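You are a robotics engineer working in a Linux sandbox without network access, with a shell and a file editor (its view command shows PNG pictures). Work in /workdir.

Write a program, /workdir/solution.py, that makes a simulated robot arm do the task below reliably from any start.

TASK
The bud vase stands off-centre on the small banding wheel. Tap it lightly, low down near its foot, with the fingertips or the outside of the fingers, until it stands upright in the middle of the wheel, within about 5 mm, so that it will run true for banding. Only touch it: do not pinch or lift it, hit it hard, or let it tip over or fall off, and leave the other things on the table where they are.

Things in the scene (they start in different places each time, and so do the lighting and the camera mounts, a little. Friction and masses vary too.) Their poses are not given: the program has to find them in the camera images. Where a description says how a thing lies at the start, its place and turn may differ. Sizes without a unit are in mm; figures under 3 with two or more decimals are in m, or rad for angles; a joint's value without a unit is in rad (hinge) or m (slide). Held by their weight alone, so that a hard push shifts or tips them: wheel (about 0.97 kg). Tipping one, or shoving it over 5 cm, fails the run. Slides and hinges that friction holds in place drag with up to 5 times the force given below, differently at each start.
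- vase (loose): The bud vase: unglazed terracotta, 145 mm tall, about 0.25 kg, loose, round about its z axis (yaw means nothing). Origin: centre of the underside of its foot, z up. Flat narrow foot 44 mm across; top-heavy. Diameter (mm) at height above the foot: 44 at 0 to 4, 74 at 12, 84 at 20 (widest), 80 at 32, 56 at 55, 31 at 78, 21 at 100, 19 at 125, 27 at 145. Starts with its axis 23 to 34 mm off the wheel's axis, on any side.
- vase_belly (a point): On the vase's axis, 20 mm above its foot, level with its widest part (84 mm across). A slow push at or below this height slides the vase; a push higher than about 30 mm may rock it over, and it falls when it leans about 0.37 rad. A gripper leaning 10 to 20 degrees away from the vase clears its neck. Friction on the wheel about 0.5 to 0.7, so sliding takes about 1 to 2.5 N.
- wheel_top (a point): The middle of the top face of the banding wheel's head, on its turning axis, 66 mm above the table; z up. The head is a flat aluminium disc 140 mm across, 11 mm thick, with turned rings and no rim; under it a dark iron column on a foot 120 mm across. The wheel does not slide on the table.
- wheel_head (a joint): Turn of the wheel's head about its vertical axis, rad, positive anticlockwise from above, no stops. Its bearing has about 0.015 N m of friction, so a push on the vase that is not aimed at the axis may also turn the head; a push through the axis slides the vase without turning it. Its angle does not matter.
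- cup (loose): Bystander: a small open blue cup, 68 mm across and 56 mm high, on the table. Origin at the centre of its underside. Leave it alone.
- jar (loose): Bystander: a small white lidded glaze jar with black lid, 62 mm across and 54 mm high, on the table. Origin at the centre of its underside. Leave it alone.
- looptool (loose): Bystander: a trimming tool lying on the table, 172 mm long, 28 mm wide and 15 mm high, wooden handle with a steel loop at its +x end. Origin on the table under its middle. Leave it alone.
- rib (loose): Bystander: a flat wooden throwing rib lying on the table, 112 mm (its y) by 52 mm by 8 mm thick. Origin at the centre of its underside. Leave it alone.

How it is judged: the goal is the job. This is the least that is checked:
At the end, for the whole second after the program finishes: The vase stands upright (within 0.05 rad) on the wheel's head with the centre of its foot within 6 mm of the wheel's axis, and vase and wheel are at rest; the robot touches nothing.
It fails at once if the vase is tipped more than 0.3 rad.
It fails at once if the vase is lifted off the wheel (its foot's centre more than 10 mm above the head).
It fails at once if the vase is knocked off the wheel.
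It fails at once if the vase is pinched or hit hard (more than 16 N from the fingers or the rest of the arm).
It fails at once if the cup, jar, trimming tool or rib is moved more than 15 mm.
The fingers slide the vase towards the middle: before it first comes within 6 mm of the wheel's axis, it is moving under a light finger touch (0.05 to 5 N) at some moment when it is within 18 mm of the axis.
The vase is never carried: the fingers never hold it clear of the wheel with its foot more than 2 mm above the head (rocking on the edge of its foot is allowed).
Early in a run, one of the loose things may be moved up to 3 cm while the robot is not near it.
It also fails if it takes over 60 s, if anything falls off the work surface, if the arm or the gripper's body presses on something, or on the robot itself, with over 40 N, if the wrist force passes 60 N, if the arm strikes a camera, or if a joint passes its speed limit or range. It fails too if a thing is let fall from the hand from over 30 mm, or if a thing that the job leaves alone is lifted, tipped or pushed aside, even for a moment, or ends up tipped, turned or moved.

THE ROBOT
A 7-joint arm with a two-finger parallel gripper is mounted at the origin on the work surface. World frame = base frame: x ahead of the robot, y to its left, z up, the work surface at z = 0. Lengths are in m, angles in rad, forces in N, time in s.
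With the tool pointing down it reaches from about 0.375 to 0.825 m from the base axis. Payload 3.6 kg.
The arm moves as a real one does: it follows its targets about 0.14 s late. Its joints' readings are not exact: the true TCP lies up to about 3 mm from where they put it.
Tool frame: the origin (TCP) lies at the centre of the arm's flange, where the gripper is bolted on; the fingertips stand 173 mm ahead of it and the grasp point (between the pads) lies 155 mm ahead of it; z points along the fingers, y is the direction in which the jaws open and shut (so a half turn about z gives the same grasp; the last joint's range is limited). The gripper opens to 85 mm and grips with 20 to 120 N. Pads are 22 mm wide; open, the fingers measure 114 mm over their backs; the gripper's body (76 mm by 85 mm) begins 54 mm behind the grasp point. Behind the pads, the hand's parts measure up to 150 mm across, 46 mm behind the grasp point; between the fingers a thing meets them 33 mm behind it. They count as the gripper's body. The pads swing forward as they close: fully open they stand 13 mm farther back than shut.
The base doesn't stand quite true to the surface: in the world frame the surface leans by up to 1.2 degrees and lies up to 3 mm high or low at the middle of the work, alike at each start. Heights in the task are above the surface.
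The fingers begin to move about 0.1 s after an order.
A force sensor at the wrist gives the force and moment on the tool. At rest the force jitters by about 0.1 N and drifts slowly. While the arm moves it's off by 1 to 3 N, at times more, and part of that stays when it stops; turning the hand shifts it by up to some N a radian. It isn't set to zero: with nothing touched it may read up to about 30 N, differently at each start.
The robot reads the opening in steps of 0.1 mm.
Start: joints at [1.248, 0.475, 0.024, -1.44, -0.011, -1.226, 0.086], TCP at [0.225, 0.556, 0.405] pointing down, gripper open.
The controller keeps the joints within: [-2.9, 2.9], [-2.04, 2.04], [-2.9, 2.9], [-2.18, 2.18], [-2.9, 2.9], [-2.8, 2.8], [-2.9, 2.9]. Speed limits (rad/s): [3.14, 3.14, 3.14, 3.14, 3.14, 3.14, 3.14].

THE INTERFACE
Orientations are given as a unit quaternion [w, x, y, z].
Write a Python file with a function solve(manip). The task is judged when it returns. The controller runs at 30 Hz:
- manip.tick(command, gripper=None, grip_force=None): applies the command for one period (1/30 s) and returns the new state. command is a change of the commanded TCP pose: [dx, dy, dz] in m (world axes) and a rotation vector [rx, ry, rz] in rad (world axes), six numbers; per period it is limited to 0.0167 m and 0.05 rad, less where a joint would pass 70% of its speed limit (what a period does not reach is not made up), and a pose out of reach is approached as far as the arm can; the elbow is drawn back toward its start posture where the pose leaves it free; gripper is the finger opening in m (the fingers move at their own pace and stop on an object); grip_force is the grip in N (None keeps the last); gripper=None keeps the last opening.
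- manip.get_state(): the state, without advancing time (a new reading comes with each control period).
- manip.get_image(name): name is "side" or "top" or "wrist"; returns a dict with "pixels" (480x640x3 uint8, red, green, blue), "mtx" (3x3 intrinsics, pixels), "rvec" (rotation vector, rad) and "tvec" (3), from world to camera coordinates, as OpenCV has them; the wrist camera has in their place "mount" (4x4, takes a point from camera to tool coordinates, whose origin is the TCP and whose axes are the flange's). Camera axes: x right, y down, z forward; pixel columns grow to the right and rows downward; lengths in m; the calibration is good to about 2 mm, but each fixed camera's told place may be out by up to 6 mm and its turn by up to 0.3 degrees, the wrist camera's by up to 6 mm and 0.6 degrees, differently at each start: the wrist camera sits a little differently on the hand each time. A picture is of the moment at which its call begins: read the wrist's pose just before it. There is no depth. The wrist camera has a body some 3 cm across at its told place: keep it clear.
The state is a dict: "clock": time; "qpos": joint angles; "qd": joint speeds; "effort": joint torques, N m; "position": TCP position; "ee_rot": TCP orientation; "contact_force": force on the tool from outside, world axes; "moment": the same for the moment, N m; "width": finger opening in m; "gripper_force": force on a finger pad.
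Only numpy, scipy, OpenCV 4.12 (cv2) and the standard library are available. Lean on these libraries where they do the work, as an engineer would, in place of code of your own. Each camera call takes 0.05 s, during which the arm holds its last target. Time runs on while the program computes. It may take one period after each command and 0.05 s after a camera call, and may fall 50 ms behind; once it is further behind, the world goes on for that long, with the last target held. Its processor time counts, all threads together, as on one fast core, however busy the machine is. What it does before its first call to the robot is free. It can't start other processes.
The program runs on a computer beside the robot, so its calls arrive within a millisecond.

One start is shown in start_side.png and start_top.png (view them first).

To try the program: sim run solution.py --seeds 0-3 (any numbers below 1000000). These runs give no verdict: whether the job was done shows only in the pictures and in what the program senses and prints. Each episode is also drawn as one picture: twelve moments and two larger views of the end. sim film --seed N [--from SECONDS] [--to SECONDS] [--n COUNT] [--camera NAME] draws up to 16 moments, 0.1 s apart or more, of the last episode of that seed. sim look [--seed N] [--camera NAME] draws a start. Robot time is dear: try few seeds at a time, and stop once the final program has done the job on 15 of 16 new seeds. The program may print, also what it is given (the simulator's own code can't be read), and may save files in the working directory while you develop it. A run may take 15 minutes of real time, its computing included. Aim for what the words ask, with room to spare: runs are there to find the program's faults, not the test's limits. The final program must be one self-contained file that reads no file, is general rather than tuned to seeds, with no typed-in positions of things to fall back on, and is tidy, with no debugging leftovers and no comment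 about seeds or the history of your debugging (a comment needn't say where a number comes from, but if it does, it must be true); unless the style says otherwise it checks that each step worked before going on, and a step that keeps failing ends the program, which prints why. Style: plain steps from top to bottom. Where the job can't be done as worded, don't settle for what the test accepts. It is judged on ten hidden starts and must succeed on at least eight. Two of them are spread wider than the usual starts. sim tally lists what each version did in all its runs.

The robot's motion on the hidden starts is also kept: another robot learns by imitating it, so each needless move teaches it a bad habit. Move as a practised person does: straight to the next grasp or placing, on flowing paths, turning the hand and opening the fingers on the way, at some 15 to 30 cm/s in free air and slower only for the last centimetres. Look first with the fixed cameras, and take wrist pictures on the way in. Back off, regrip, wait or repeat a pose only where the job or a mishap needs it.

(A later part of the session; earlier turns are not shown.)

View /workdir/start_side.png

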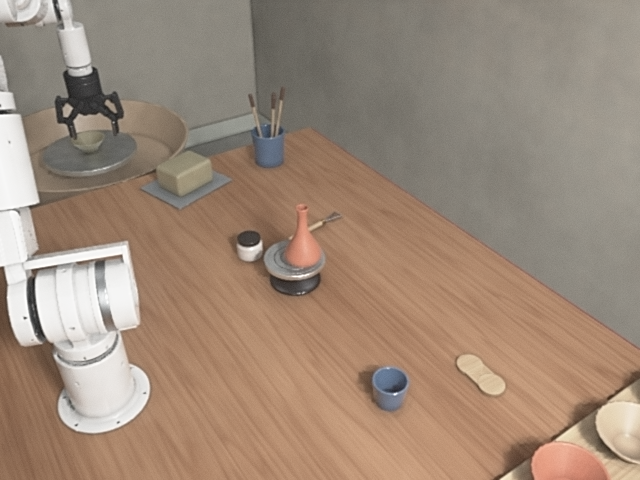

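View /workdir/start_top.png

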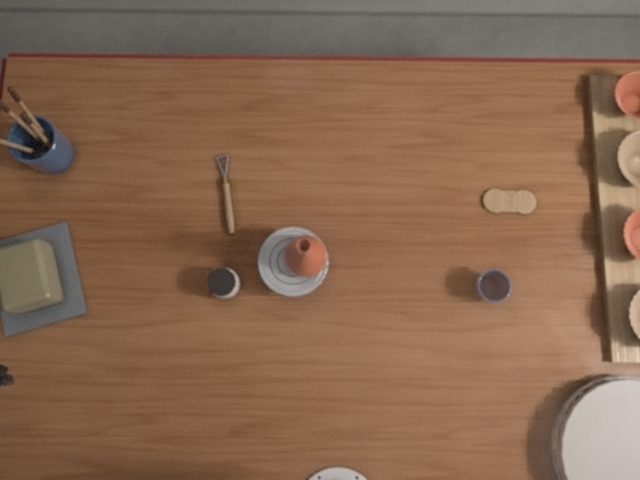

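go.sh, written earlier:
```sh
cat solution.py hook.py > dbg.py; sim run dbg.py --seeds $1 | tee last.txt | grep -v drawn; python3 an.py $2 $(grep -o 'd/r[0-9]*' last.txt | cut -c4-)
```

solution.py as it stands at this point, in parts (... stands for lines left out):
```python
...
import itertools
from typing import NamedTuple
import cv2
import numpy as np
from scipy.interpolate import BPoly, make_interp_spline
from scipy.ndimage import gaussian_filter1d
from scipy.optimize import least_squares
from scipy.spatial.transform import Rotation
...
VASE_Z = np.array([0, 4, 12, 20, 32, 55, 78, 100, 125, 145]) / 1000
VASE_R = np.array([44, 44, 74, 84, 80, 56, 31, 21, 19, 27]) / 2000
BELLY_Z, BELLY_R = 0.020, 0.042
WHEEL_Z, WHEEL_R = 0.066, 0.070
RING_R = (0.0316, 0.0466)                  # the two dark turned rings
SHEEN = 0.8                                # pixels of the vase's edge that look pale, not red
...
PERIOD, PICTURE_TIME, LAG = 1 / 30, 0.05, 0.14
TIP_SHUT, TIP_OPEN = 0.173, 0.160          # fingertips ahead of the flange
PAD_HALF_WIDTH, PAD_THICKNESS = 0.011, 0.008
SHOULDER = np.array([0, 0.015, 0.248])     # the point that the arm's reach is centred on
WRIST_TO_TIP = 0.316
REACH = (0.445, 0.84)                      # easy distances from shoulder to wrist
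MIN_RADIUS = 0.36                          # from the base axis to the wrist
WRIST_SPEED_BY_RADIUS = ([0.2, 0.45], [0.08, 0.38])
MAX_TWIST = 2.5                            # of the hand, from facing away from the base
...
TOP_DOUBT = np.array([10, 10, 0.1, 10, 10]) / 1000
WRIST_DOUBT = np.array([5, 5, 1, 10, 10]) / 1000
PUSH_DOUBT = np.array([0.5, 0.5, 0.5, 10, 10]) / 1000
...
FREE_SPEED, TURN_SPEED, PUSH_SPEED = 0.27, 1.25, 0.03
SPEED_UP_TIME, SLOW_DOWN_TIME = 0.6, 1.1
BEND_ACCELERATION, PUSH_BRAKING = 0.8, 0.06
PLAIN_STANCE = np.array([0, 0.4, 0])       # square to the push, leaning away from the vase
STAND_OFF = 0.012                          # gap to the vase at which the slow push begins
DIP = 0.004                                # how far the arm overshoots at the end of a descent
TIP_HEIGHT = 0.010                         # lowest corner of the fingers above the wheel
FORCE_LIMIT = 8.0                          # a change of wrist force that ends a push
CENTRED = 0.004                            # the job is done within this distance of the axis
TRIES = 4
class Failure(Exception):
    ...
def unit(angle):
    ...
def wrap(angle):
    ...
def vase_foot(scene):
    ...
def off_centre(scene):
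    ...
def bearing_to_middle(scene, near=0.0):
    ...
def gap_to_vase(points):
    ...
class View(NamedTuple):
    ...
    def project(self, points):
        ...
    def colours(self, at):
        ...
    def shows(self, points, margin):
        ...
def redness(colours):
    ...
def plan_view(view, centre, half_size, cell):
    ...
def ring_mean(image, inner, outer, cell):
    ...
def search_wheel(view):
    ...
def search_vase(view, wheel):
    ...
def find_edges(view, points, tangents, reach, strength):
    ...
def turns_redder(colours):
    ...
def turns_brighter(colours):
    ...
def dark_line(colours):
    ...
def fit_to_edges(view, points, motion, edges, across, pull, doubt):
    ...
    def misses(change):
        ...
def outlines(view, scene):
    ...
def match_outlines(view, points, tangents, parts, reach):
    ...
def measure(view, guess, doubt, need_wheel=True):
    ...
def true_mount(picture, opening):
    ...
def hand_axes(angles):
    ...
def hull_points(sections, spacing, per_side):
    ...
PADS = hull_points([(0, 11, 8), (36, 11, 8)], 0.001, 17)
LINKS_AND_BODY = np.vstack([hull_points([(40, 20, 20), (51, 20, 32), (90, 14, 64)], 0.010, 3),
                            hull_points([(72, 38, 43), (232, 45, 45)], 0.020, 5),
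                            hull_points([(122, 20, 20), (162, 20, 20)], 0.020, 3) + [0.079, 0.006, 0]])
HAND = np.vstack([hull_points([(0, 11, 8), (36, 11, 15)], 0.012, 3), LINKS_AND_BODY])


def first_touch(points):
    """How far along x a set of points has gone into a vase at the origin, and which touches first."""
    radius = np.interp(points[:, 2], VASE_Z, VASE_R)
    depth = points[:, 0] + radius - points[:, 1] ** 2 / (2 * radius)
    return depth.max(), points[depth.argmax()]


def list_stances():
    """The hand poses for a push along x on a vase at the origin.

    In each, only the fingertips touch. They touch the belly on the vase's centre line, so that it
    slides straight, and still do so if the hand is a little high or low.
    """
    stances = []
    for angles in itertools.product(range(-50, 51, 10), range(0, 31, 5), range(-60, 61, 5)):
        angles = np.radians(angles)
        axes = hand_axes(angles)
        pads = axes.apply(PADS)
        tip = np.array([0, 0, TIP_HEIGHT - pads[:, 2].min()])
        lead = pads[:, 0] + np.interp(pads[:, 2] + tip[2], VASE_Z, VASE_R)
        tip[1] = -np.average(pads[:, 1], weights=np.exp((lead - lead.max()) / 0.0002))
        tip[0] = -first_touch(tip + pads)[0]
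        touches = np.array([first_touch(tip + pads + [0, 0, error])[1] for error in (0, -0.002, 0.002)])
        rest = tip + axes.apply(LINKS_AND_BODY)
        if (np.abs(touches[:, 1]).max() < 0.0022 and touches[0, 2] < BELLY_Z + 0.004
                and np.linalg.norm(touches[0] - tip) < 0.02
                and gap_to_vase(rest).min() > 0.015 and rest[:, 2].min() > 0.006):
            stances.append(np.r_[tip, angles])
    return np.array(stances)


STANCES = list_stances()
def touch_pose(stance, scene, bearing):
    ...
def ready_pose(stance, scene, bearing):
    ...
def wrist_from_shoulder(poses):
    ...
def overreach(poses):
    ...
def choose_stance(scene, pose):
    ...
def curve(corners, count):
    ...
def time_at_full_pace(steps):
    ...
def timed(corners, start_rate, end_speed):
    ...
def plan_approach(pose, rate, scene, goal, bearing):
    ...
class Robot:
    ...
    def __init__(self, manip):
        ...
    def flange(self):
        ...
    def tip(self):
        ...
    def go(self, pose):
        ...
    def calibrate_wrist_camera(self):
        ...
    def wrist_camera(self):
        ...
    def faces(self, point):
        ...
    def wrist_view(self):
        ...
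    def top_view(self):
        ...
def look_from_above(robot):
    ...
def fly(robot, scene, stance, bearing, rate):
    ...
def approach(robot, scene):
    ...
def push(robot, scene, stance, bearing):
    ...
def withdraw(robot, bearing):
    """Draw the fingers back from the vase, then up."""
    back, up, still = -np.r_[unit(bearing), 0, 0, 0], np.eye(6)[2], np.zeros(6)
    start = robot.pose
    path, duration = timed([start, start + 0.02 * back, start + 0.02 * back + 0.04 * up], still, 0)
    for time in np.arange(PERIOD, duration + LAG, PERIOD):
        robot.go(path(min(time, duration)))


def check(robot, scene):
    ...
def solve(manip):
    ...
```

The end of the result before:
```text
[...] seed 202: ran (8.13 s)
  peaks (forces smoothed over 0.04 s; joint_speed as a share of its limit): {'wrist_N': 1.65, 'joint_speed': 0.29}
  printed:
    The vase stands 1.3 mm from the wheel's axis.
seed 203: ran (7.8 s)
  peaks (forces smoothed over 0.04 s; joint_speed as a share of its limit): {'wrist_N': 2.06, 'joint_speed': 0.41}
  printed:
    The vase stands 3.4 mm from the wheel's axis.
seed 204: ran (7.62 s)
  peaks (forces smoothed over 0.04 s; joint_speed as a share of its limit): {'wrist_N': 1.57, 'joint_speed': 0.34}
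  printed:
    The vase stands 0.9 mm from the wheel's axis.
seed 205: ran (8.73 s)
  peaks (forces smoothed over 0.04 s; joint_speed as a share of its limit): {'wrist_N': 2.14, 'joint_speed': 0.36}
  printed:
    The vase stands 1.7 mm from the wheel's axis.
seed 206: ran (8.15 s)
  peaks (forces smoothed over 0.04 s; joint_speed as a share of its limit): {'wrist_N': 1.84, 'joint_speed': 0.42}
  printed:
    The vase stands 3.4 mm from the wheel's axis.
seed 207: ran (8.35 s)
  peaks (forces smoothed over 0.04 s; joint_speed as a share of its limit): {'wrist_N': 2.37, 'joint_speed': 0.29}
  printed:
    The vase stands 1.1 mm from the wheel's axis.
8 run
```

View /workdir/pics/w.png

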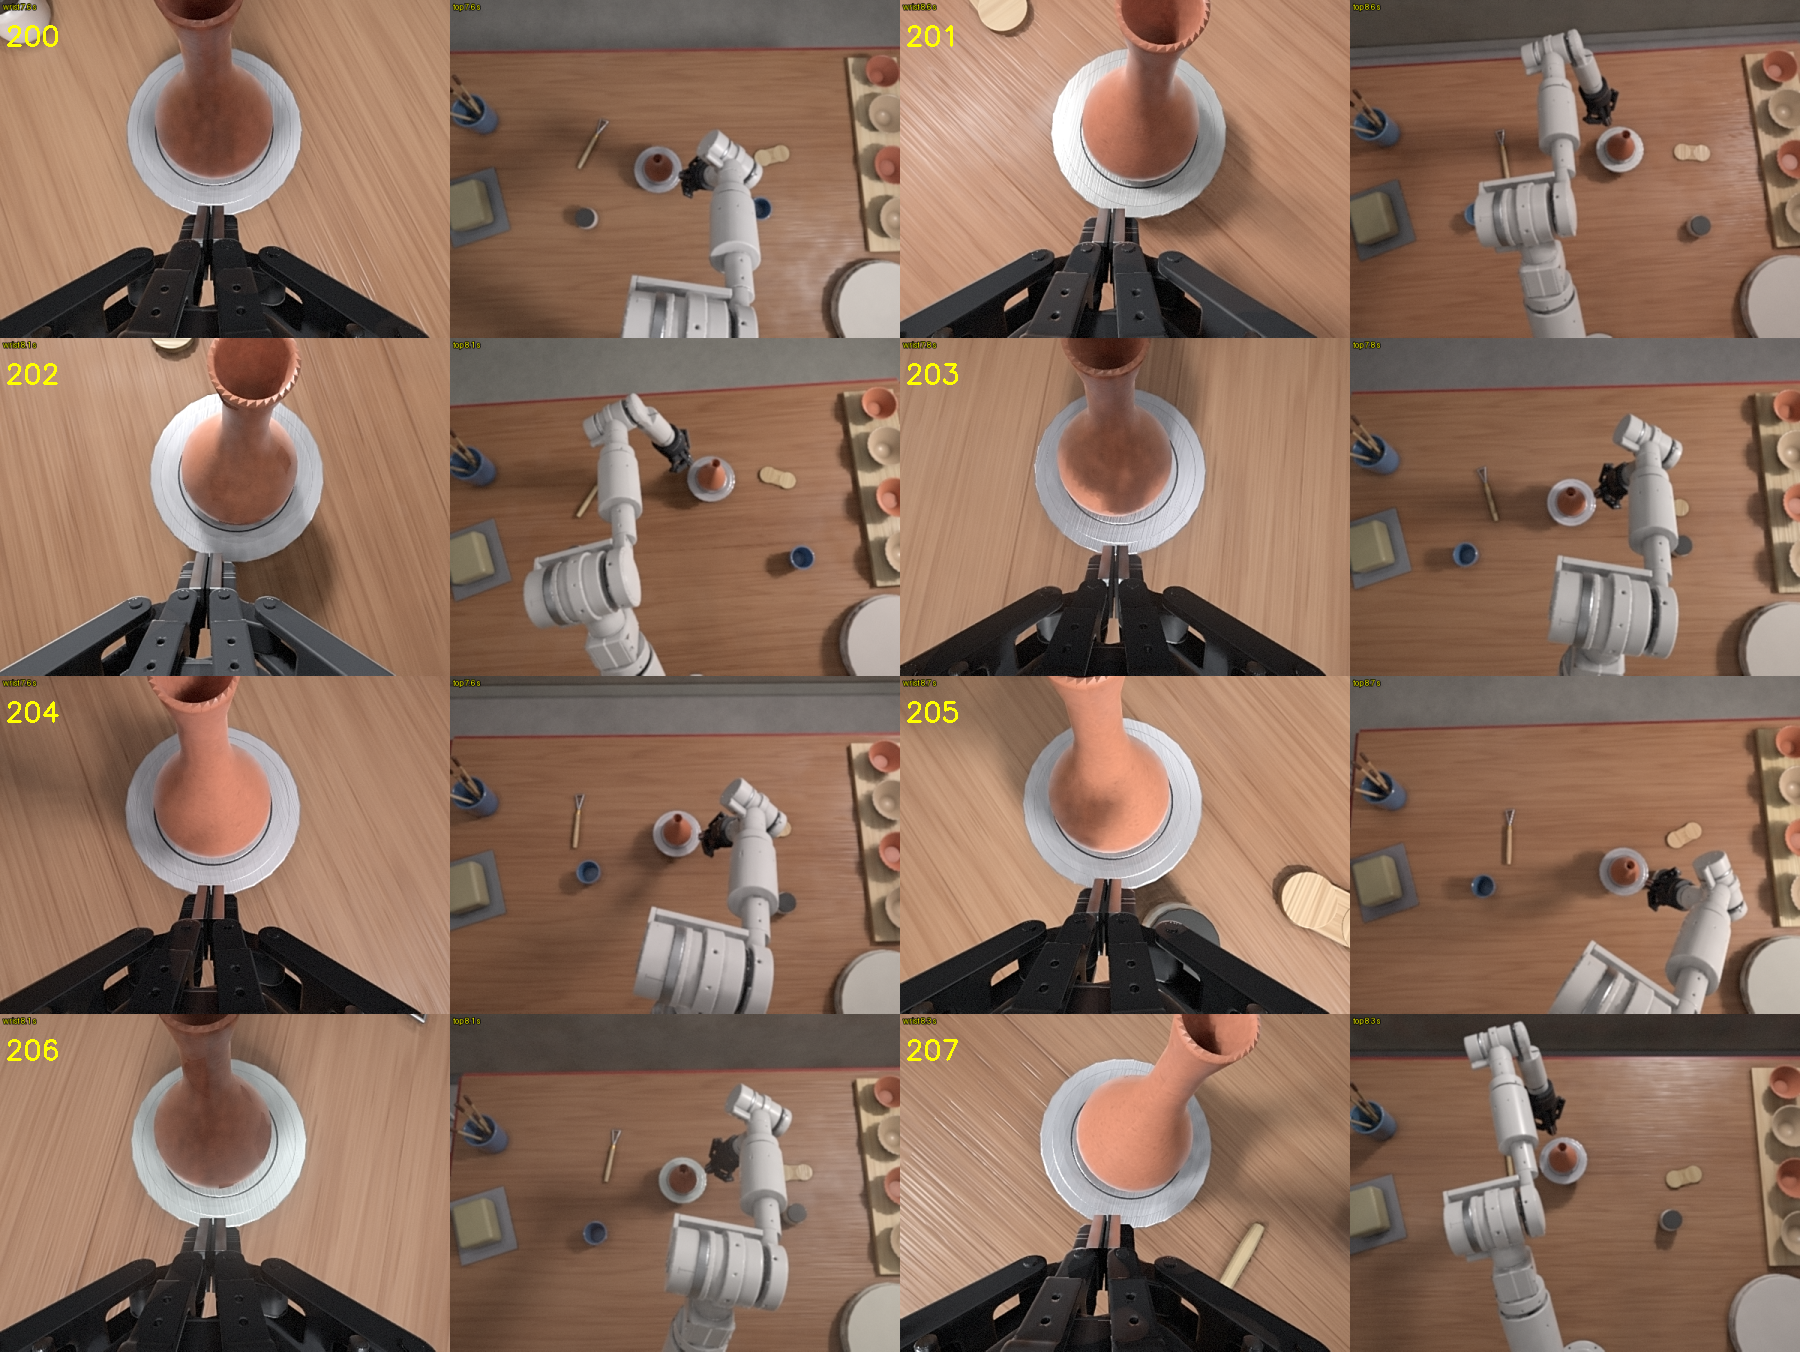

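```bash
cd /workdir; bash go.sh 203 v | cut -c1-500; python3 - <<'E'
import pickle,re,numpy as np
from scipy.spatial.transform import Rotation as Rot
np.set_printoptions(precision=2,suppress=True,linewidth=200)
L=pickle.load(open(re.search(r'd/r\d+.pkl',open('last.txt').read())[0],'rb'))
t0=[e for e in L['ev'] if e[0]=='push'][0][1]
for s,c in L['ticks'][::2]:
    if s['clock']>t0-.4:
        R=Rot.from_quat(np.roll(s['ee_rot'],-1));print(round(s['clock'],2),(s['position']+R.apply([0,0,.173]))*1e3,R.as_euler('ZYX',degrees=True),s['qd'],c[:3]*1e3)
E
```

```text
seed 203: ran (7.9 s)
  peaks (forces smoothed over 0.04 s; joint_speed as a share of its limit): {'wrist_N': 2.06, 'joint_speed': 0.41}
  printed:
    The vase stands 3.4 mm from the wheel's axis.
    d/r5442.pkl [('plan', 0, [0.0, 25.0, 0.0]), ('push', 3.8, [0.0, 25.0, 0.0])] t 6.5
1 run
import 0.5760035514831543 541
===== 5442
q range [-0.26, 0.15, -0.25, -2.03, -0.01, -1.23, -2.2] [1.25, 0.71, 0.11, -1.44, 0.47, -0.87, 0.09] bearing 99 ev [('plan', 0), ('push', 3.75), ('pushed', 5.55)] maxdt 0.083
 0.00 top wheel [559.6  50.6  66. ] off [-26.9   0. ] tip-stance [631.4 255.3 149.4] F [0.3 1.1 1.8]
 0.97 top wheel [559.6  50.8  66. ] off [-27.1   0.1] tip-stance [515.5 234.8 130.6] F [1.5 0.9 2.5]
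 1.85 top wheel [559.7  50.7  66. ] off [-26.9   0.3] tip-stance [288.5 187.4 106.2] F [0.8 1.4 2. ]
 2.73 wr  wheel [564.1  42.4  60.1] off [-26.9   0.3] tip-stance [ 86.7 114.9  80.1] F [0.5 1.8 1. ]
 3.15 wr  wheel [562.6  43.2  60.9] off [-26.8   0.5] tip-stance [-4.9 57.2 48.1] F [0.9 0.8 1.5]
 3.57 wr  wheel [561.3  43.7  61.2] off [-27.1   0.4] tip-stance [-24.2   7.6  14.3] F [0.7 1.9 1.3]
 3.92 wr  wheel [560.9  43.4  61.4] off [-27.1   0.3] tip-stance [-9.5 -4.1  1.3] F [0.6 0.5 1.8]
 4.13 wr  wheel [561.   43.3  61.5] off [-27.1   0.3] tip-stance [-3.  -1.5 -2.5] F [0.8 0.8 1.5]
 4.35 wr  wheel [561.1  43.2  61.5] off [-26.1   0.4] tip-stance [ 0.5 -0.9 -1. ] F [-0.3  0.9  0.8]
 4.57 wr  wheel [561.1  43.2  61.5] off [-21.4   0.9] tip-stance [ 0.4 -1.  -0.1] F [0.  0.7 0.8]
 4.78 wr  wheel [561.1  43.1  61.5] off [-16.6   1.4] tip-stance [ 0.3 -1.   0.1] F [-0.4  0.9  0.9]
 5.00 wr  wheel [561.1  43.   61.3] off [-11.5   1.9] tip-stance [ 0.2 -1.   0.3] F [-0.3  0.8  0.8]
 5.22 wr  wheel [561.1  43.   61.3] off [-6.6  2.3] tip-stance [ 0.2 -0.9  0.2] F [-0.2  0.8  1.3]
 5.43 wr  wheel [561.2  42.9  61.2] off [-2.3  3. ] tip-stance [ 0.1 -1.   0.1] F [0.  0.6 1.5]
 6.45 wr  wheel [561.2  43.2  61.1] off [0.4 3.4] tip-stance [-19.2  -1.4  39.2] F [0.7 0.8 1.5]
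end top [0.2 3.1]
end side [-0.9  6.4]
speed [0, 1, 2, 7, 10, 13, 15, 17, 20, 23, 26, 28, 27, 26, 28, 27, 27, 26, 26, 26, 27, 26, 26, 25, 25, 27, 26, 22, 22, 22, 25, 25, 26, 27, 28, 28, 27, 27, 28, 28, 27, 27, 25, 22, 17, 16, 14, 13, 11, 7, 6, 5, 5, 5, 3, 3, 2, 2, 3, 1, 2, 2, 2, 3, 2, 2, 2, 2, 3, 1, 2, 1, 1, 0, 2, 4, 8, 12, 13, 13, 8, 8, 7, 3, 2]
3.4 [554.53 -64.3  102.63] [  97.63  -24.07 -179.95] [-0.15  0.29  0.21  0.31 -0.04 -0.06 -0.  ] [ 2.79  0.77 -2.53]
3.47 [561.7  -63.96  97.39] [  97.9   -24.46 -179.97] [-0.08  0.25  0.19  0.25 -0.02 -0.02  0.04] [ 1.97  1.34 -2.19]
3.53 [567.69 -61.13  92.42] [  98.1   -24.83 -179.93] [-0.03  0.2   0.18  0.16 -0.02  0.    0.06] [ 1.16  1.61 -1.78]
3.65 [574.38 -54.03  84.69] [  98.33  -25.26 -179.83] [ 0.01  0.1   0.11  0.04 -0.01  0.08  0.06] [ 0.25  2.63 -1.7 ]
3.72 [576.33 -51.22  81.64] [  98.35  -25.31 -179.83] [ 0.03  0.05  0.08 -0.01 -0.01  0.09  0.06] [-0.34  1.22 -0.13]
3.78 [578.46 -48.04  80.2 ] [  98.48  -25.3  -179.98] [ 0.03  0.    0.09  0.   -0.02  0.08  0.05] [-0.36  1.04 -0.54]
3.85 [579.7  -45.5   79.33] [ 98.59 -25.25 179.89] [ 0.01  0.01  0.08 -0.06 -0.03  0.09  0.05] [-0.44  0.98 -0.4 ]
3.92 [578.68 -43.08  77.38] [  98.57  -25.27 -179.99] [ 0.01 -0.    0.08 -0.09 -0.03  0.09  0.05] [-0.46  0.95 -0.22]
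4.03 [576.45 -39.35  74.23] [  98.51  -25.33 -179.73] [ 0.   -0.01  0.05 -0.07 -0.02  0.06  0.03] [-0.44  0.91  0.  ]
4.1 [575.54 -37.93  73.58] [  98.48  -25.32 -179.69] [-0.   -0.04  0.06 -0.07 -0.02  0.06  0.04] [-0.39  0.9   0.11]
4.22 [574.48 -35.12  74.26] [  98.51  -25.26 -179.78] [ 0.   -0.05  0.05 -0.05 -0.02  0.04  0.03] [-0.28  0.89  0.16]
4.28 [574.18 -33.98  74.79] [  98.54  -25.21 -179.85] [-0.   -0.04  0.05 -0.05 -0.03  0.05  0.04] [-0.26  0.92  0.09]
4.35 [573.8  -32.85  75.16] [  98.55  -25.15 -179.9 ] [ 0.   -0.04  0.06 -0.06 -0.03  0.05  0.04] [-0.24  0.9   0.07]
4.47 [573.2  -30.24  75.81] [  98.6   -25.12 -179.97] [-0.   -0.03  0.04 -0.04 -0.02  0.04  0.03] [-0.23  0.92  0.03]
4.53 [572.87 -29.14  75.96] [  98.6   -25.09 -179.98] [ 0.   -0.03  0.05 -0.05 -0.02  0.04  0.04] [-0.22  0.93  0.02]
4.65 [572.21 -26.37  76.19] [  98.61  -25.09 -180.  ] [ 0.01 -0.03  0.04 -0.04 -0.01  0.03  0.03] [-0.28  0.91  0.  ]
4.72 [571.95 -25.16  76.23] [ 98.62 -25.07 179.99] [ 0.   -0.02  0.04 -0.04 -0.02  0.04  0.04] [-0.25  0.95 -0.01]
4.78 [571.53 -23.82  76.21] [ 98.61 -25.06 179.99] [ 0.   -0.03  0.05 -0.05 -0.02  0.04  0.04] [-0.23  0.93 -0.01]
4.9 [570.87 -21.04  76.26] [ 98.62 -25.06 179.99] [ 0.   -0.02  0.04 -0.04 -0.01  0.03  0.03] [-0.28  0.94 -0.01]
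4.97 [570.49 -19.89  76.2 ] [ 98.61 -25.04 179.99] [ 0.   -0.02  0.04 -0.05 -0.02  0.04  0.04] [-0.25  0.95 -0.01]
5.08 [569.7  -17.02  76.21] [ 98.61 -25.04 180.  ] [ 0.01 -0.02  0.04 -0.04 -0.01  0.03  0.03] [-0.3   0.93 -0.03]
5.15 [569.4  -15.82  76.19] [ 98.61 -25.03 179.99] [ 0.   -0.02  0.04 -0.04 -0.01  0.04  0.03] [-0.26  0.93 -0.03]
5.22 [568.95 -14.46  76.11] [ 98.6  -25.02 180.  ] [ 0.01 -0.02  0.04 -0.05 -0.01  0.04  0.04] [-0.21  0.77 -0.02]
5.33 [568.28 -11.87  76.09] [ 98.61 -25.03 179.99] [ 0.   -0.02  0.03 -0.03 -0.01  0.03  0.03] [-0.23  0.64 -0.02]
5.4 [567.95 -10.95  76.03] [ 98.6  -25.02 179.99] [-0.   -0.02  0.04 -0.04 -0.01  0.03  0.03] [-0.17  0.5  -0.01]
5.52 [567.34  -8.98  75.99] [ 98.62 -25.02 180.  ] [ 0.   -0.01  0.03 -0.03 -0.01  0.02  0.02] [-0.23  0.32 -0.01]
5.58 [567.11  -8.27  75.97] [ 98.63 -25.01 179.99] [-0.   -0.01  0.03 -0.03 -0.02  0.02  0.02] [ 0.06 -0.47  0.  ]
5.65 [566.88  -7.4   75.97] [ 98.7  -25.02 180.  ] [-0.01 -0.01  0.04 -0.01 -0.02  0.    0.01] [ 0.21 -1.44  0.16]
5.72 [566.9   -7.5   75.98] [ 98.77 -25.02 179.99] [-0.04  0.    0.03 -0.   -0.04 -0.   -0.  ] [ 0.34 -2.3   0.83]
5.78 [566.43  -8.98  75.99] [  98.76  -25.01 -179.94] [-0.07 -0.    0.03  0.   -0.05 -0.09  0.  ] [ 0.38 -2.52  2.31]
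5.85 [565.79 -11.55  77.3 ] [  98.78  -25.08 -179.75] [-0.09 -0.02  0.03  0.09 -0.06 -0.15 -0.  ] [ 0.32 -1.84  3.64]
5.92 [566.9  -15.69  81.66] [  98.83  -25.07 -179.81] [-0.12 -0.07  0.02  0.13 -0.07 -0.19 -0.  ] [ 0.17 -0.98  3.31]
5.98 [568.21 -20.94  87.88] [  98.68  -25.04 -179.92] [-0.15 -0.1   0.02  0.12 -0.06 -0.19  0.05] [ 0.1  -0.6   2.81]
6.05 [569.06 -26.88  94.33] [ 98.34 -25.01 179.99] [-0.16 -0.1   0.02  0.1  -0.05 -0.18  0.06] [ 0.07 -0.29  2.41]
6.12 [568.98 -32.51  99.98] [  97.97  -24.8  -179.97] [-0.06 -0.1   0.02  0.08 -0.04 -0.15  0.06] [0.09 0.09 1.93]
6.18 [569.59 -31.88 105.1 ] [ 98.1  -24.87 179.97] [-0.02 -0.08  0.09  0.06 -0.03 -0.13  0.06] [0.08 0.24 1.37]
6.25 [570.27 -29.21 109.27] [ 98.41 -25.02 179.89] [-0.01 -0.06  0.12  0.04 -0.03 -0.1   0.05] [0.03 0.15 0.78]
6.32 [570.59 -26.94 112.28] [ 98.64 -25.09 179.87] [ 0.02 -0.05  0.03  0.02 -0.07 -0.07  0.04] [-0.02 -0.01  0.32]
6.38 [570.57 -26.28 114.09] [ 98.76 -25.06 179.89] [-0.01 -0.03  0.03  0.01 -0.03 -0.03  0.03] [-0.03 -0.09  0.  ]
6.45 [570.45 -26.5  114.92] [ 98.74 -25.05 179.92] [-0.03 -0.01  0.03 -0.   -0.02 -0.01  0.02] [-0.04 -0.11  0.03]
```

```bash
cd /workdir; cp solution.py v4.py; python3 - <<'E'
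s=open('solution.py').read()
def rep(a,b):
    global s
    assert s.count(a)==1,a
    s=s.replace(a,b)
rep('''def first_touch(points):
    """How far along x a set of points has gone into a vase at the origin, and which touches first."""
    radius = np.interp(points[:, 2], VASE_Z, VASE_R)
    depth = points[:, 0] + radius - points[:, 1] ** 2 / (2 * radius)
''','''def first_touch(points, slant=0.0):
    """How far along x a set of points has gone into a vase at the origin, and which touches first.

    `slant` skews the vase's side, as it would be where the vase is not quite round.
    """
    radius = np.interp(points[:, 2], VASE_Z, VASE_R)
    depth = points[:, 0] + radius - points[:, 1] ** 2 / (2 * radius) + slant * points[:, 1]
''')
rep("slides straight, and still do so if the hand is a little high or low.","slides straight, and still do so if the hand is a little high or low or the vase not quite round.")
rep("""        touches = np.array([first_touch(tip + pads + [0, 0, error])[1] for error in (0, -0.002, 0.002)])
""","""        touches = np.array([first_touch(tip + pads + [0, 0, lift], slant)[1]
                            for lift, slant in ((0, 0), (-0.002, 0), (0.002, 0), (0, -0.15), (0, 0.15))])
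""")
rep("range(-50, 51, 10)","range(-50, 51, 5)")
rep("[start, start + 0.02 * back, start + 0.02 * back + 0.04 * up]","[start, start + 0.015 * back, start + 0.03 * (back + up)]")
open('solution.py','w').write(s)
E
python3 -c "
import solution as S,numpy as np
print(len(S.STANCES));A=np.degrees(S.STANCES[:,3:]).round()
for p in (-30,-20,-15,-10,-5,0):
  for l in range(0,31,5): print(p,l,A[(A[:,0]==p)&(A[:,1]==l),2].astype(int).tolist())"; OMP_NUM_THREADS=1 python3 tp.py | cut -c1-150;  OMP_NUM_THREADS=1 python3 tr.py | grep -v "'retry', 'BAD'," 
```

```text
898
-30 0 [35, 40, 45, 50, 55, 60]
-30 5 [30, 35, 40, 45]
-30 10 [20, 25, 30, 35, 40]
-30 15 [10, 15, 20, 25, 30]
-30 20 [5, 10, 15, 20, 25]
-30 25 [-15, -10, -5, 0, 5, 10, 15, 50, 55]
-30 30 [-25, -20, -15, -10, -5, 0, 5, 10, 50, 55]
-20 0 [40, 45, 50, 55, 60]
-20 5 [30, 35, 40, 45, 55]
-20 10 [20, 25, 30, 35, 55, 60]
-20 15 [10, 15, 20, 25, 30, 55]
-20 20 [5, 10, 15, 20, 25, 55]
-20 25 [-25, -20, -15, -10, -5, 0, 5, 10, 15, 45, 50, 55]
-20 30 [-35, -30, -25, -20, -15, -10, -5, 0, 5, 10, 40, 45, 50, 55]
-15 0 [40, 45, 50, 55, 60]
-15 5 [30, 35, 40, 45, 50, 55, 60]
-15 10 [20, 25, 30, 35, 55, 60]
-15 15 [15, 20, 50, 55]
-15 20 [-20, -15, 5, 10, 15, 50, 55]
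-15 25 [-35, -30, -25, -20, -15, -10, -5, 0, 5, 10, 15, 35, 45, 50, 55]
-15 30 [-45, -40, -35, -30, -25, -20, -15, -10, -5, 0, 5, 10, 30, 35, 40, 45, 50, 55]
-10 0 [45, 50, 55, 60]
-10 5 [35, 40, 50, 55, 60]
-10 10 [20, 25, 30, 50, 55, 60]
-10 15 [15, 20, 45, 55]
-10 20 [-30, -25, -20, -15, -10, 10]
-10 25 [-35, -30, -25, -20, -15, -10, -5, 0, 5, 55]
-10 30 [-50, -45, -40, -35, -30, -25, -20, -15, -10, -5, 0, 5, 25, 30, 35, 40, 45, 50, 55]
-5 0 []
-5 5 []
-5 10 [20]
-5 15 [50]
-5 20 []
-5 25 [-35, -30, -25, -20, -15, 0, 55]
-5 30 [-55, -50, -45, -40, -35, -30, -25, -20, -15, -10, -5, 0, 20, 25, 30, 35, 40, 45, 50, 55]
0 0 []
0 5 []
0 10 []
0 15 []
0 20 []
0 25 [-55, -50, -45, -40, -35, -30, -25, -20, 20, 25, 30, 35, 40, 45, 50, 55]
0 30 [-55, -50, -45, -40, -35, -30, -25, -20, -15, -10, 10, 15, 20, 25, 30, 35, 40, 45, 50, 55]
0.40  0.00    0 st [-25.  10.  35.] head  155 T 3.2 L 0.65/0.64 zmax 0.23 q4 -1.75 -1.44 q5 0.40 q6 -1.45 -1.12 q7 2.24 qd 0.41 err 0.0 ms 30
0.40  0.00   30 st [ 15.  25. -10.] head -135 T 4.0 L 0.61/0.59 zmax 0.23 q4 -1.65 -1.36 q5 0.46 q6 -1.47 -1.05 q7 2.22 qd 0.30 err 0.0 ms 14
0.40  0.00   60 st [ 5. 25.  0.] head -115 T 3.7 L 0.55/0.55 zmax 0.23 q4 -1.80 -1.44 q5 0.37 q6 -1.23 -0.95 q7 2.12 qd 0.36 err 0.0 ms 14
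0.40  0.00   90 st [ 5. 25.  0.] head  -85 T 3.3 L 0.52/0.52 zmax 0.23 q4 -1.95 -1.44 q5 0.29 q6 -1.23 -0.77 q7 1.87 qd 0.34 err 0.0 ms 14
0.40  0.00  120 st [  0.  25. -20.] head  -60 T 3.0 L 0.52/0.51 zmax 0.23 q4 -1.97 -1.44 q5 0.16 q6 -1.23 -0.90 q7 1.67 qd 0.37 err 0.0 ms 16
0.40  0.00  150 st [ -5.  30. -45.] head  -35 T 3.0 L 0.54/0.54 zmax 0.23 q4 -2.01 -1.44 q5 0.28 q6 -1.25 -1.01 q7 1.56 qd 0.42 err 0.0 ms 31
0.40  0.00  180 st [-10.   0.  60.] head  -10 T 4.1 L 0.66/0.58 zmax 0.25 q4 -2.13 -1.44 q5 1.04 q6 -1.55 -1.16 q7 1.49 qd 0.25 err 0.0 ms 15
0.40  0.00  210 st [10. 25. 35.] head   40 T 4.1 L 0.75/0.63 zmax 0.30 q4 -1.98 -1.44 q5 0.75 q6 -1.53 -1.14 q7 1.99 qd 0.31 err 0.0 ms 14
0.40  0.00  240 st [ 5. 25. 15.] head   65 T 4.1 L 0.84/0.67 zmax 0.31 q4 -1.98 -1.44 q5 0.65 q6 -1.44 -1.07 q7 2.18 qd 0.34 err 0.0 ms 17
0.40  0.00  270 st [-5. 25.  0.] head   85 T 4.0 L 0.86/0.69 zmax 0.31 q4 -1.98 -1.44 q5 0.66 q6 -1.31 -0.95 q7 2.42 qd 0.36 err 0.0 ms 16
0.40  0.00  300 st [-5. 25.  0.] head  115 T 3.6 L 0.77/0.69 zmax 0.23 q4 -1.83 -1.44 q5 0.39 q6 -1.26 -1.03 q7 2.53 qd 0.38 err 0.0 ms 20
0.40  0.00  330 st [-15.  25.  15.] head  135 T 3.4 L 0.72/0.67 zmax 0.23 q4 -1.81 -1.44 q5 0.26 q6 -1.47 -1.09 q7 2.48 qd 0.42 err 0.0 ms 15
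0.44 -0.12    0 st [-35.  10.  40.] head  145 T 3.6 L 0.78/0.76 zmax 0.23 q4 -1.75 -1.39 q5 0.46 q6 -1.54 -1.11 q7 2.30 qd 0.37 err 0.0 ms 14
0.44 -0.12   30 st [10. 25.  0.] head -140 T 4.2 L 0.73/0.72 zmax 0.23 q4 -1.77 -1.37 q5 0.41 q6 -1.32 -0.96 q7 2.14 qd 0.27 err 0.0 ms 15
0.44 -0.12   60 st [ 5. 25.  0.] head -115 T 3.9 L 0.68/0.67 zmax 0.23 q4 -1.90 -1.44 q5 0.34 q6 -1.23 -0.91 q7 1.92 qd 0.33 err 0.0 ms 14
0.44 -0.12   90 st [ 5. 25.  0.] head  -85 T 3.5 L 0.65/0.64 zmax 0.23 q4 -1.99 -1.44 q5 0.29 q6 -1.23 -0.65 q7 1.60 qd 0.26 err 0.0 ms 16
0.44 -0.12  120 st [  0.  25. -20.] head  -60 T 3.4 L 0.65/0.63 zmax 0.23 q4 -2.04 -1.44 q5 0.21 q6 -1.23 -0.75 q7 1.51 qd 0.29 err 0.0 ms 15
0.44 -0.12  150 st [  0.  25. -55.] head  -30 T 3.4 L 0.67/0.66 zmax 0.23 q4 -2.03 -1.44 q5 0.33 q6 -1.23 -0.91 q7 1.35 qd 0.35 err 0.0 ms 15
0.44 -0.12  180 st [15. 25. 35.] head   15 T 4.6 L 0.82/0.70 zmax 0.30 q4 -1.97 -1.44 q5 0.92 q6 -1.50 -1.12 q7 1.89 qd 0.38 err 0.0 ms 15
0.44 -0.12  210 st [ 5. 25. 15.] head   35 T 4.7 L 0.87/0.75 zmax 0.28 q4 -2.03 -1.44 q5 0.83 q6 -1.28 -1.03 q7 2.04 qd 0.42 err 0.0 ms 14
0.44 -0.12  240 st [ 5. 25.  0.] head   65 T 4.6 L 0.97/0.79 zmax 0.34 q4 -1.92 -1.43 q5 0.75 q6 -1.30 -0.96 q7 2.39 qd 0.39 err 0.0 ms 16
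0.44 -0.12  270 st [-5. 25.  0.] head   85 T 4.3 L 0.97/0.82 zmax 0.31 q4 -1.82 -1.44 q5 0.56 q6 -1.42 -1.09 q7 2.45 qd 0.34 err 0.0 ms 16
0.44 -0.12  300 st [-10.  25.   0.] head  110 T 4.0 L 0.89/0.82 zmax 0.23 q4 -1.84 -1.40 q5 0.37 q6 -1.37 -1.03 q7 2.55 qd 0.35 err 0.0 ms 18
0.44 -0.12  330 st [-20.  20.  25.] head  130 T 3.8 L 0.82/0.80 zmax 0.23 q4 -1.85 -1.27 q5 0.21 q6 -1.57 -1.05 q7 2.44 qd 0.36 err 0.0 ms 14
0.44  0.12    0 st [-20.  20.  25.] head  160 T 3.0 L 0.58/0.55 zmax 0.23 q4 -1.66 -1.31 q5 0.27 q6 -1.59 -1.11 q7 2.33 qd 0.45 err 0.0 ms 16
0.44  0.12   30 st [ 20.  20. -20.] head -130 T 3.7 L 0.54/0.51 zmax 0.23 q4 -1.60 -1.13 q5 0.54 q6 -1.64 -1.10 q7 2.31 qd 0.28 err 0.0 ms 15
0.44  0.12   60 st [10. 25.  0.] head -110 T 3.5 L 0.48/0.47 zmax 0.23 q4 -1.64 -1.37 q5 0.34 q6 -1.32 -1.00 q7 2.22 qd 0.35 err 0.0 ms 14
0.44  0.12   90 st [ 5. 25.  0.] head  -85 T 3.2 L 0.44/0.43 zmax 0.23 q4 -1.80 -1.44 q5 0.26 q6 -1.23 -0.93 q7 2.01 qd 0.39 err 0.0 ms 15
0.44  0.12  120 st [ 5. 25.  0.] head  -55 T 2.8 L 0.42/0.42 zmax 0.23 q4 -1.96 -1.44 q5 0.18 q6 -1.23 -0.64 q7 1.74 qd 0.38 err 0.0 ms 15
0.44  0.12  150 st [  0.  25. -25.] head  -30 T 2.7 L 0.45/0.44 zmax 0.23 q4 -1.96 -1.44 q5 0.19 q6 -1.23 -0.86 q7 1.50 qd 0.39 err 0.0 ms 15
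0.44  0.12  180 st [  0.  25. -55.] head    0 T 2.7 L 0.48/0.48 zmax 0.23 q4 -2.05 -1.44 q5 0.39 q6 -1.23 -0.94 q7 1.45 qd 0.46 err 0.0 ms 15
0.44  0.12  210 st [10. 30. 45.] head   40 T 3.4 L 0.61/0.52 zmax 0.26 q4 -1.96 -1.44 q5 0.89 q6 -1.47 -1.07 q7 1.91 qd 0.28 err 0.0 ms 15
0.44  0.12  240 st [ 0. 25. 20.] head   60 T 3.3 L 0.65/0.56 zmax 0.27 q4 -1.96 -1.44 q5 0.75 q6 -1.24 -1.04 q7 1.89 qd 0.32 err 0.0 ms 16
0.44  0.12  270 st [-5. 25.  0.] head   85 T 3.6 L 0.77/0.60 zmax 0.31 q4 -1.98 -1.44 q5 0.70 q6 -1.23 -0.84 q7 2.18 qd 0.35 err 0.0 ms 21
0.44  0.12  300 st [-5. 25.  0.] head  115 T 3.3 L 0.69/0.60 zmax 0.23 q4 -1.80 -1.44 q5 0.40 q6 -1.23 -1.03 q7 2.30 qd 0.37 err 0.0 ms 19
0.44  0.12  330 st [-10.  25.   0.] head  140 T 3.1 L 0.64/0.59 zmax 0.23 q4 -1.69 -1.44 q5 0.22 q6 -1.30 -1.00 q7 2.41 qd 0.41 err 0.0 ms 17
0.52  0.00    0 st [-30.  15.  30.] head  150 T 3.4 L 0.72/0.70 zmax 0.23 q4 -1.66 -1.08 q5 0.38 q6 -1.69 -1.12 q7 2.34 qd 0.38 err 0.0 ms 14
0.52  0.00   30 st [15. 25. -5.] head -135 T 4.0 L 0.67/0.66 zmax 0.23 q4 -1.68 -1.01 q5 0.39 q6 -1.57 -1.01 q7 2.30 qd 0.24 err 0.0 ms 14
0.52  0.00   60 st [ 5. 25.  0.] head -115 T 3.8 L 0.62/0.61 zmax 0.23 q4 -1.70 -1.28 q5 0.31 q6 -1.30 -0.96 q7 2.09 qd 0.31 err 0.0 ms 14
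0.52  0.00   90 st [ 5. 25.  0.] head  -85 T 3.4 L 0.58/0.57 zmax 0.23 q4 -1.87 -1.44 q5 0.25 q6 -1.23 -0.87 q7 1.75 qd 0.30 err 0.0 ms 15
0.52  0.00  120 st [ 5. 25.  0.] head  -55 T 3.1 L 0.56/0.55 zmax 0.23 q4 -1.99 -1.44 q5 0.19 q6 -1.23 -0.52 q7 1.45 qd 0.29 err 0.0 ms 15
0.52  0.00  150 st [  0.  25. -25.] head  -30 T 3.0 L 0.58/0.57 zmax 0.23 q4 -2.03 -1.44 q5 0.23 q6 -1.23 -0.69 q7 1.25 qd 0.23 err 0.0 ms 15
0.52  0.00  180 st [15. 30. 45.] head   15 T 3.7 L 0.69/0.60 zmax 0.26 q4 -1.96 -1.44 q5 1.09 q6 -1.42 -1.03 q7 1.82 qd 0.27 err 0.0 ms 15
0.52  0.00  210 st [ 0. 25. 20.] head   30 T 3.8 L 0.74/0.65 zmax 0.28 q4 -1.96 -1.44 q5 0.92 q6 -1.25 -0.97 q7 1.72 qd 0.32 err 0.0 ms 14
0.52  0.00  240 st [ 5. 25.  0.] head   65 T 3.6 L 0.78/0.70 zmax 0.23 q4 -1.96 -1.44 q5 0.74 q6 -1.23 -0.83 q7 2.08 qd 0.35 err 0.0 ms 16
0.52  0.00  270 st [-5. 25.  0.] head   85 T 4.0 L 0.88/0.73 zmax 0.31 q4 -1.82 -1.44 q5 0.62 q6 -1.34 -1.02 q7 2.23 qd 0.35 err 0.0 ms 21
0.52  0.00  300 st [-5. 25.  0.] head  115 T 3.9 L 0.86/0.74 zmax 0.27 q4 -1.68 -1.26 q5 0.36 q6 -1.45 -1.10 q7 2.37 qd 0.33 err 0.0 ms 22
0.52  0.00  330 st [-15.  20.  10.] head  135 T 3.6 L 0.78/0.73 zmax 0.23 q4 -1.65 -1.14 q5 0.14 q6 -1.53 -1.07 q7 2.35 qd 0.34 err 0.0 ms 16
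0.66  0.12    0 st [-45.  30. -10.] head  135 T 3.7 L 0.80/0.71 zmax 0.28 q4 -1.44 -0.62 q5 0.21 q6 -1.65 -1.21 q7 2.23 qd 0.32 err 0.0 ms 21
0.66  0.12   30 st [30. 25. 10.] head -120 T 3.8 L 0.68/0.67 zmax 0.23 q4 -1.54 -0.57 q5 0.23 q6 -1.57 -0.98 q7 2.34 qd 0.27 err 0.0 ms 15
0.66  0.12   60 st [ 5. 25.  0.] head -115 T 3.7 L 0.64/0.62 zmax 0.23 q4 -1.52 -0.51 q5 0.22 q6 -1.72 -1.05 q7 2.31 qd 0.27 err 0.0 ms 15
0.66  0.12   90 st [ 5. 25.  0.] head  -85 T 3.4 L 0.58/0.58 zmax 0.23 q4 -1.63 -1.02 q5 0.15 q6 -1.29 -0.94 q7 1.87 qd 0.29 err 0.0 ms 15
0.66  0.12  120 st [ 5. 25.  0.] head  -55 T 3.1 L 0.55/0.55 zmax 0.23 q4 -1.66 -1.44 q5 0.15 q6 -1.23 -0.82 q7 1.44 qd 0.24 err 0.0 ms 15
0.66  0.12  150 st [ 5. 25.  0.] head  -25 T 2.9 L 0.55/0.54 zmax 0.23 q4 -1.90 -1.44 q5 0.15 q6 -1.23 -0.44 q7 0.95 qd 0.19 err 0.0 ms 15
0.66  0.12  180 st [ 5. 25.  0.] head    5 T 2.9 L 0.57/0.57 zmax 0.23 q4 -2.03 -1.44 q5 0.17 q6 -1.23 -0.22 q7 0.36 qd 0.18 err 0.0 ms 15
0.66  0.12  210 st [ 5. 25.  0.] head   35 T 3.1 L 0.63/0.61 zmax 0.23 q4 -1.94 -1.44 q5 0.60 q6 -1.23 -0.42 q7 1.05 qd 0.23 err 0.0 ms 16
0.66  0.12  240 st [ 5. 25.  0.] head   65 T 3.3 L 0.68/0.66 zmax 0.23 q4 -1.86 -1.44 q5 0.58 q6 -1.23 -0.77 q7 1.62 qd 0.28 err 0.0 ms 14
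0.66  0.12  270 st [-5. 25.  0.] head   85 T 3.5 L 0.75/0.71 zmax 0.23 q4 -1.81 -1.37 q5 0.42 q6 -1.23 -0.92 q7 1.80 qd 0.29 err 0.0 ms 15
0.66  0.12  300 st [-5. 25.  0.] head  115 T 3.7 L 0.79/0.73 zmax 0.23 q4 -1.84 -0.96 q5 0.37 q6 -1.45 -0.94 q7 2.09 qd 0.37 err 0.0 ms 17
0.66  0.12  330 st [-10.  25.  -5.] head  140 T 3.7 L 0.80/0.72 zmax 0.23 q4 -1.54 -0.53 q5 0.17 q6 -1.76 -1.08 q7 2.29 qd 0.33 err 0.0 ms 21
0.69 -0.14    0 st [45. 30. 10.] head -135 T 4.5 L 0.92/0.91 zmax 0.23 q4 -1.71 -0.30 q5 0.26 q6 -1.71 -0.88 q7 2.24 qd 0.32 err 0.0 ms 22
0.69 -0.14   30 st [10. 25. 15.] head -140 T 4.5 L 0.88/0.87 zmax 0.23 q4 -1.69 -0.57 q5 0.31 q6 -1.51 -0.88 q7 2.33 qd 0.27 err 0.0 ms 16
0.69 -0.14   60 st [ 5. 25.  0.] head -115 T 4.2 L 0.83/0.82 zmax 0.23 q4 -1.69 -0.72 q5 0.22 q6 -1.49 -0.93 q7 1.98 qd 0.23 err 0.0 ms 16
0.69 -0.14   90 st [ 5. 25.  0.] head  -85 T 3.9 L 0.78/0.78 zmax 0.23 q4 -1.82 -1.22 q5 0.20 q6 -1.23 -0.83 q7 1.50 qd 0.18 err 0.0 ms 14
0.69 -0.14  120 st [ 5. 25.  0.] head  -55 T 3.7 L 0.76/0.76 zmax 0.23 q4 -1.85 -1.44 q5 0.23 q6 -1.23 -0.60 q7 0.97 qd 0.13 err 0.0 ms 15
0.69 -0.14  150 st [ 5. 25.  0.] head  -25 T 3.6 L 0.77/0.76 zmax 0.23 q4 -1.90 -1.44 q5 0.26 q6 -1.23 -0.31 q7 0.35 qd 0.13 err 0.0 ms 15
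0.69 -0.14  180 st [ 5. 25.  0.] head    5 T 3.7 L 0.81/0.80 zmax 0.23 q4 -1.99 -1.44 q5 0.61 q6 -1.23 -0.40 q7 0.84 qd 0.22 err 0.0 ms 15
0.69 -0.14  210 st [ 5. 25.  0.] head   35 T 3.9 L 0.86/0.84 zmax 0.23 q4 -1.98 -1.44 q5 0.68 q6 -1.23 -0.74 q7 1.52 qd 0.25 err 0.0 ms 15
0.69 -0.14  240 st [ 5. 25.  0.] head   65 T 4.1 L 0.91/0.89 zmax 0.23 q4 -1.93 -1.31 q5 0.51 q6 -1.23 -0.88 q7 1.86 qd 0.28 err 0.0 ms 15
0.69 -0.14  270 st [-5. 25.  0.] head   85 T 4.4 L 0.98/0.93 zmax 0.23 q4 -1.99 -0.92 q5 0.44 q6 -1.42 -0.90 q7 2.06 qd 0.34 err 0.0 ms 18
0.69 -0.14  300 st [ -5.  25. -15.] head  115 T 4.5 L 1.01/0.95 zmax 0.23 q4 -1.99 -0.72 q5 0.50 q6 -1.51 -0.83 q7 2.44 qd 0.41 err 0.0 ms 17
0.69 -0.14  330 st [-30.  25. -15.] head  120 T 4.7 L 1.07/0.94 zmax 0.31 q4 -1.60 -0.43 q5 0.36 q6 -1.72 -1.12 q7 2.37 qd 0.30 err 0.0 ms 24
Counter({('plain', 'ok'): 300, ('moved', 'ok'): 299, ('retry', 'ok'): 266, ('retry', 'BAD'): 34, ('moved', 'BAD'): 1})
('moved', 'BAD', 703, [0.54, 0.1, 0.0, 0.78, 1.07, -2.02, -1.44, 14.0, 2.07, 2.0], [0.0, 30.0, -10.0])
plain [[0.   0.   0.  ]
 [0.5  0.57 0.84]]
moved [[1.8  3.59 4.88]
 [0.85 1.97 2.66]]
retry [[2.21  3.891 4.93 ]
 [1.3   1.41  1.47 ]]
```

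```bash
cd /workdir; sed -i 's/range(-50, 51, 5)/range(-50, 51, 10)/' solution.py; OMP_NUM_THREADS=1 python3 tr.py | grep -v "'retry', 'BAD',"; bash go.sh 203,206,99 q | cut -c1-200
```

```text
Counter({('plain', 'ok'): 300, ('moved', 'ok'): 298, ('retry', 'ok'): 260, ('retry', 'BAD'): 40, ('moved', 'BAD'): 2})
('moved', 'BAD', 631, [0.66, -0.14, 0.0, 0.88, 1.09, -2.07, -1.44, 14.06, 1.42, 0.83], [0.0, 30.0, 10.0])
('moved', 'BAD', 703, [0.54, 0.1, 0.0, 0.78, 1.07, -2.02, -1.44, 14.0, 2.07, 2.0], [0.0, 30.0, -10.0])
plain [[0.   0.   0.  ]
 [0.5  0.61 0.85]]
moved [[1.785 3.523 4.57 ]
 [0.845 1.93  2.63 ]]
retry [[2.175 3.91  4.93 ]
 [1.3   1.41  1.47 ]]
seed 203: ran (8.0 s)
  peaks (forces smoothed over 0.04 s; joint_speed as a share of its limit): {'wrist_N': 2.15, 'joint_speed': 0.4}
  printed:
    The vase stands 3.5 mm from the wheel's axis.
    d/r5442.pkl [('plan', 0, [0.0, 30.0, -10.0]), ('push', 4.0, [0.0, 30.0, -10.0])] t 6.5
seed 206: ran (8.32 s)
  peaks (forces smoothed over 0.04 s; joint_speed as a share of its limit): {'wrist_N': 2.17, 'joint_speed': 0.4}
  printed:
    The vase stands 3.1 mm from the wheel's axis.
    d/r9496.pkl [('plan', 0, [0.0, 30.0, -10.0]), ('push', 4.0, [0.0, 30.0, -10.0])] t 6.9
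seed 99: ran (8.85 s)
  peaks (forces smoothed over 0.04 s; joint_speed as a share of its limit): {'wrist_N': 1.41, 'joint_speed': 0.29}
  printed:
    The vase stands 0.9 mm from the wheel's axis.
    d/r9554.pkl [('plan', 0, [10.0, 30.0, 50.0]), ('push', 4.6, [10.0, 30.0, 50.0])] t 7.4
3 run
import 0.6827802658081055 473
===== 5442
q range [-0.35, 0.07, -0.37, -2.03, -0.01, -1.23, -2.39] [1.25, 0.69, 0.09, -1.44, 0.68, -0.88, 0.09] bearing 99 ev [('plan', 0), ('push', 3.95), ('pushed', 5.72)] maxdt 0.083
 0.00 top wheel [559.6  50.6  66. ] off [-26.9   0. ] tip-stance [631.9 261.8 147.3] F [0.1 1.2 1.2]
 5.20 wr  wheel [561.4  43.   61.2] off [-10.7   2. ] tip-stance [-0.5 -1.   0.1] F [-0.5  0.9  0.1]
 5.42 wr  wheel [561.4  43.   61.2] off [-5.7  2.6] tip-stance [-0.6 -1.   0. ] F [0.2 0.4 0.6]
 5.63 wr  wheel [561.5  43.   61.2] off [-1.7  3.1] tip-stance [-0.6 -0.9 -0. ] F [0.5 0.9 0. ]
 6.55 wr  wheel [561.4  43.3  61.1] off [-0.9  3.4] tip-stance [-27.7  -1.8  29.7] F [0.9 0.5 0.6]
end top [-1.2  2.9]
end side [-1.3  6.4]
===== 9496
q range [-0.39, 0.09, -0.33, -2.0, -0.01, -1.23, -2.42] [1.25, 0.74, 0.14, -1.44, 0.6, -0.92, 0.09] bearing 106 ev [('plan', 0), ('push', 4.02), ('pushed', 6.03)] maxdt 0.083
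 0.00 top wheel [566.7  25.2  66. ] off [-32.  -0.] tip-stance [688.9 196.9 147.3] F [-0.4  0.9 -0.1]
 5.48 wr  wheel [568.1  23.3  61. ] off [-11.1   2.5] tip-stance [-0.4  0.6 -0.1] F [-1.1  0.7 -0.4]
 5.70 wr  wheel [568.1  23.2  61.1] off [-6.   2.8] tip-stance [-0.5  0.7 -0.2] F [-0.9  1.1 -0.8]
 5.92 wr  wheel [568.2  23.3  61.1] off [-2.1  3.2] tip-stance [-0.4  0.7 -0.1] F [-0.2  1.2 -0.7]
 6.87 wr  wheel [568.2  23.5  60.8] off [0.  3.1] tip-stance [-30.    0.7  29.3] F [-0.3  0.7  0.1]
end top [-0.8  2.5]
end side [-0.1  5.4]
===== 9554
q range [-0.62, -0.07, -0.69, -2.0, -0.01, -1.56, -1.92] [1.25, 0.76, 0.03, -1.44, 1.1, -1.09, 0.09] bearing -8 ev [('plan', 0), ('push', 4.62), ('pushed', 6.52)] maxdt 0.083
 0.00 top wheel [467.9 -85.4  66. ] off [-28.4  -0. ] tip-stance [-252.   597.1  143.2] F [-0.3 -2.1  0.1]
 6.08 wr  wheel [469.6 -88.9  64.1] off [-7.6 -0.1] tip-stance [-1.   0.8  0.5] F [-0.6 -0.2  0.1]
 6.30 wr  wheel [469.5 -89.   64.2] off [-2.8  0.1] tip-stance [-1.3  0.7  0.1] F [-0.3 -0.1 -0.1]
 6.52 wr  wheel [469.3 -89.   64.4] off [-0.1 -0.2] tip-stance [-1.2  0.9 -0.2] F [-0.8  0.   0. ]
 7.40 wr  wheel [469.6 -88.9  64.1] off [-0.  -0.9] tip-stance [-30.9   1.5  28.7] F [ 0.2 -0.1  0.5]
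end top [-0.8 -2.2]
end side None
```

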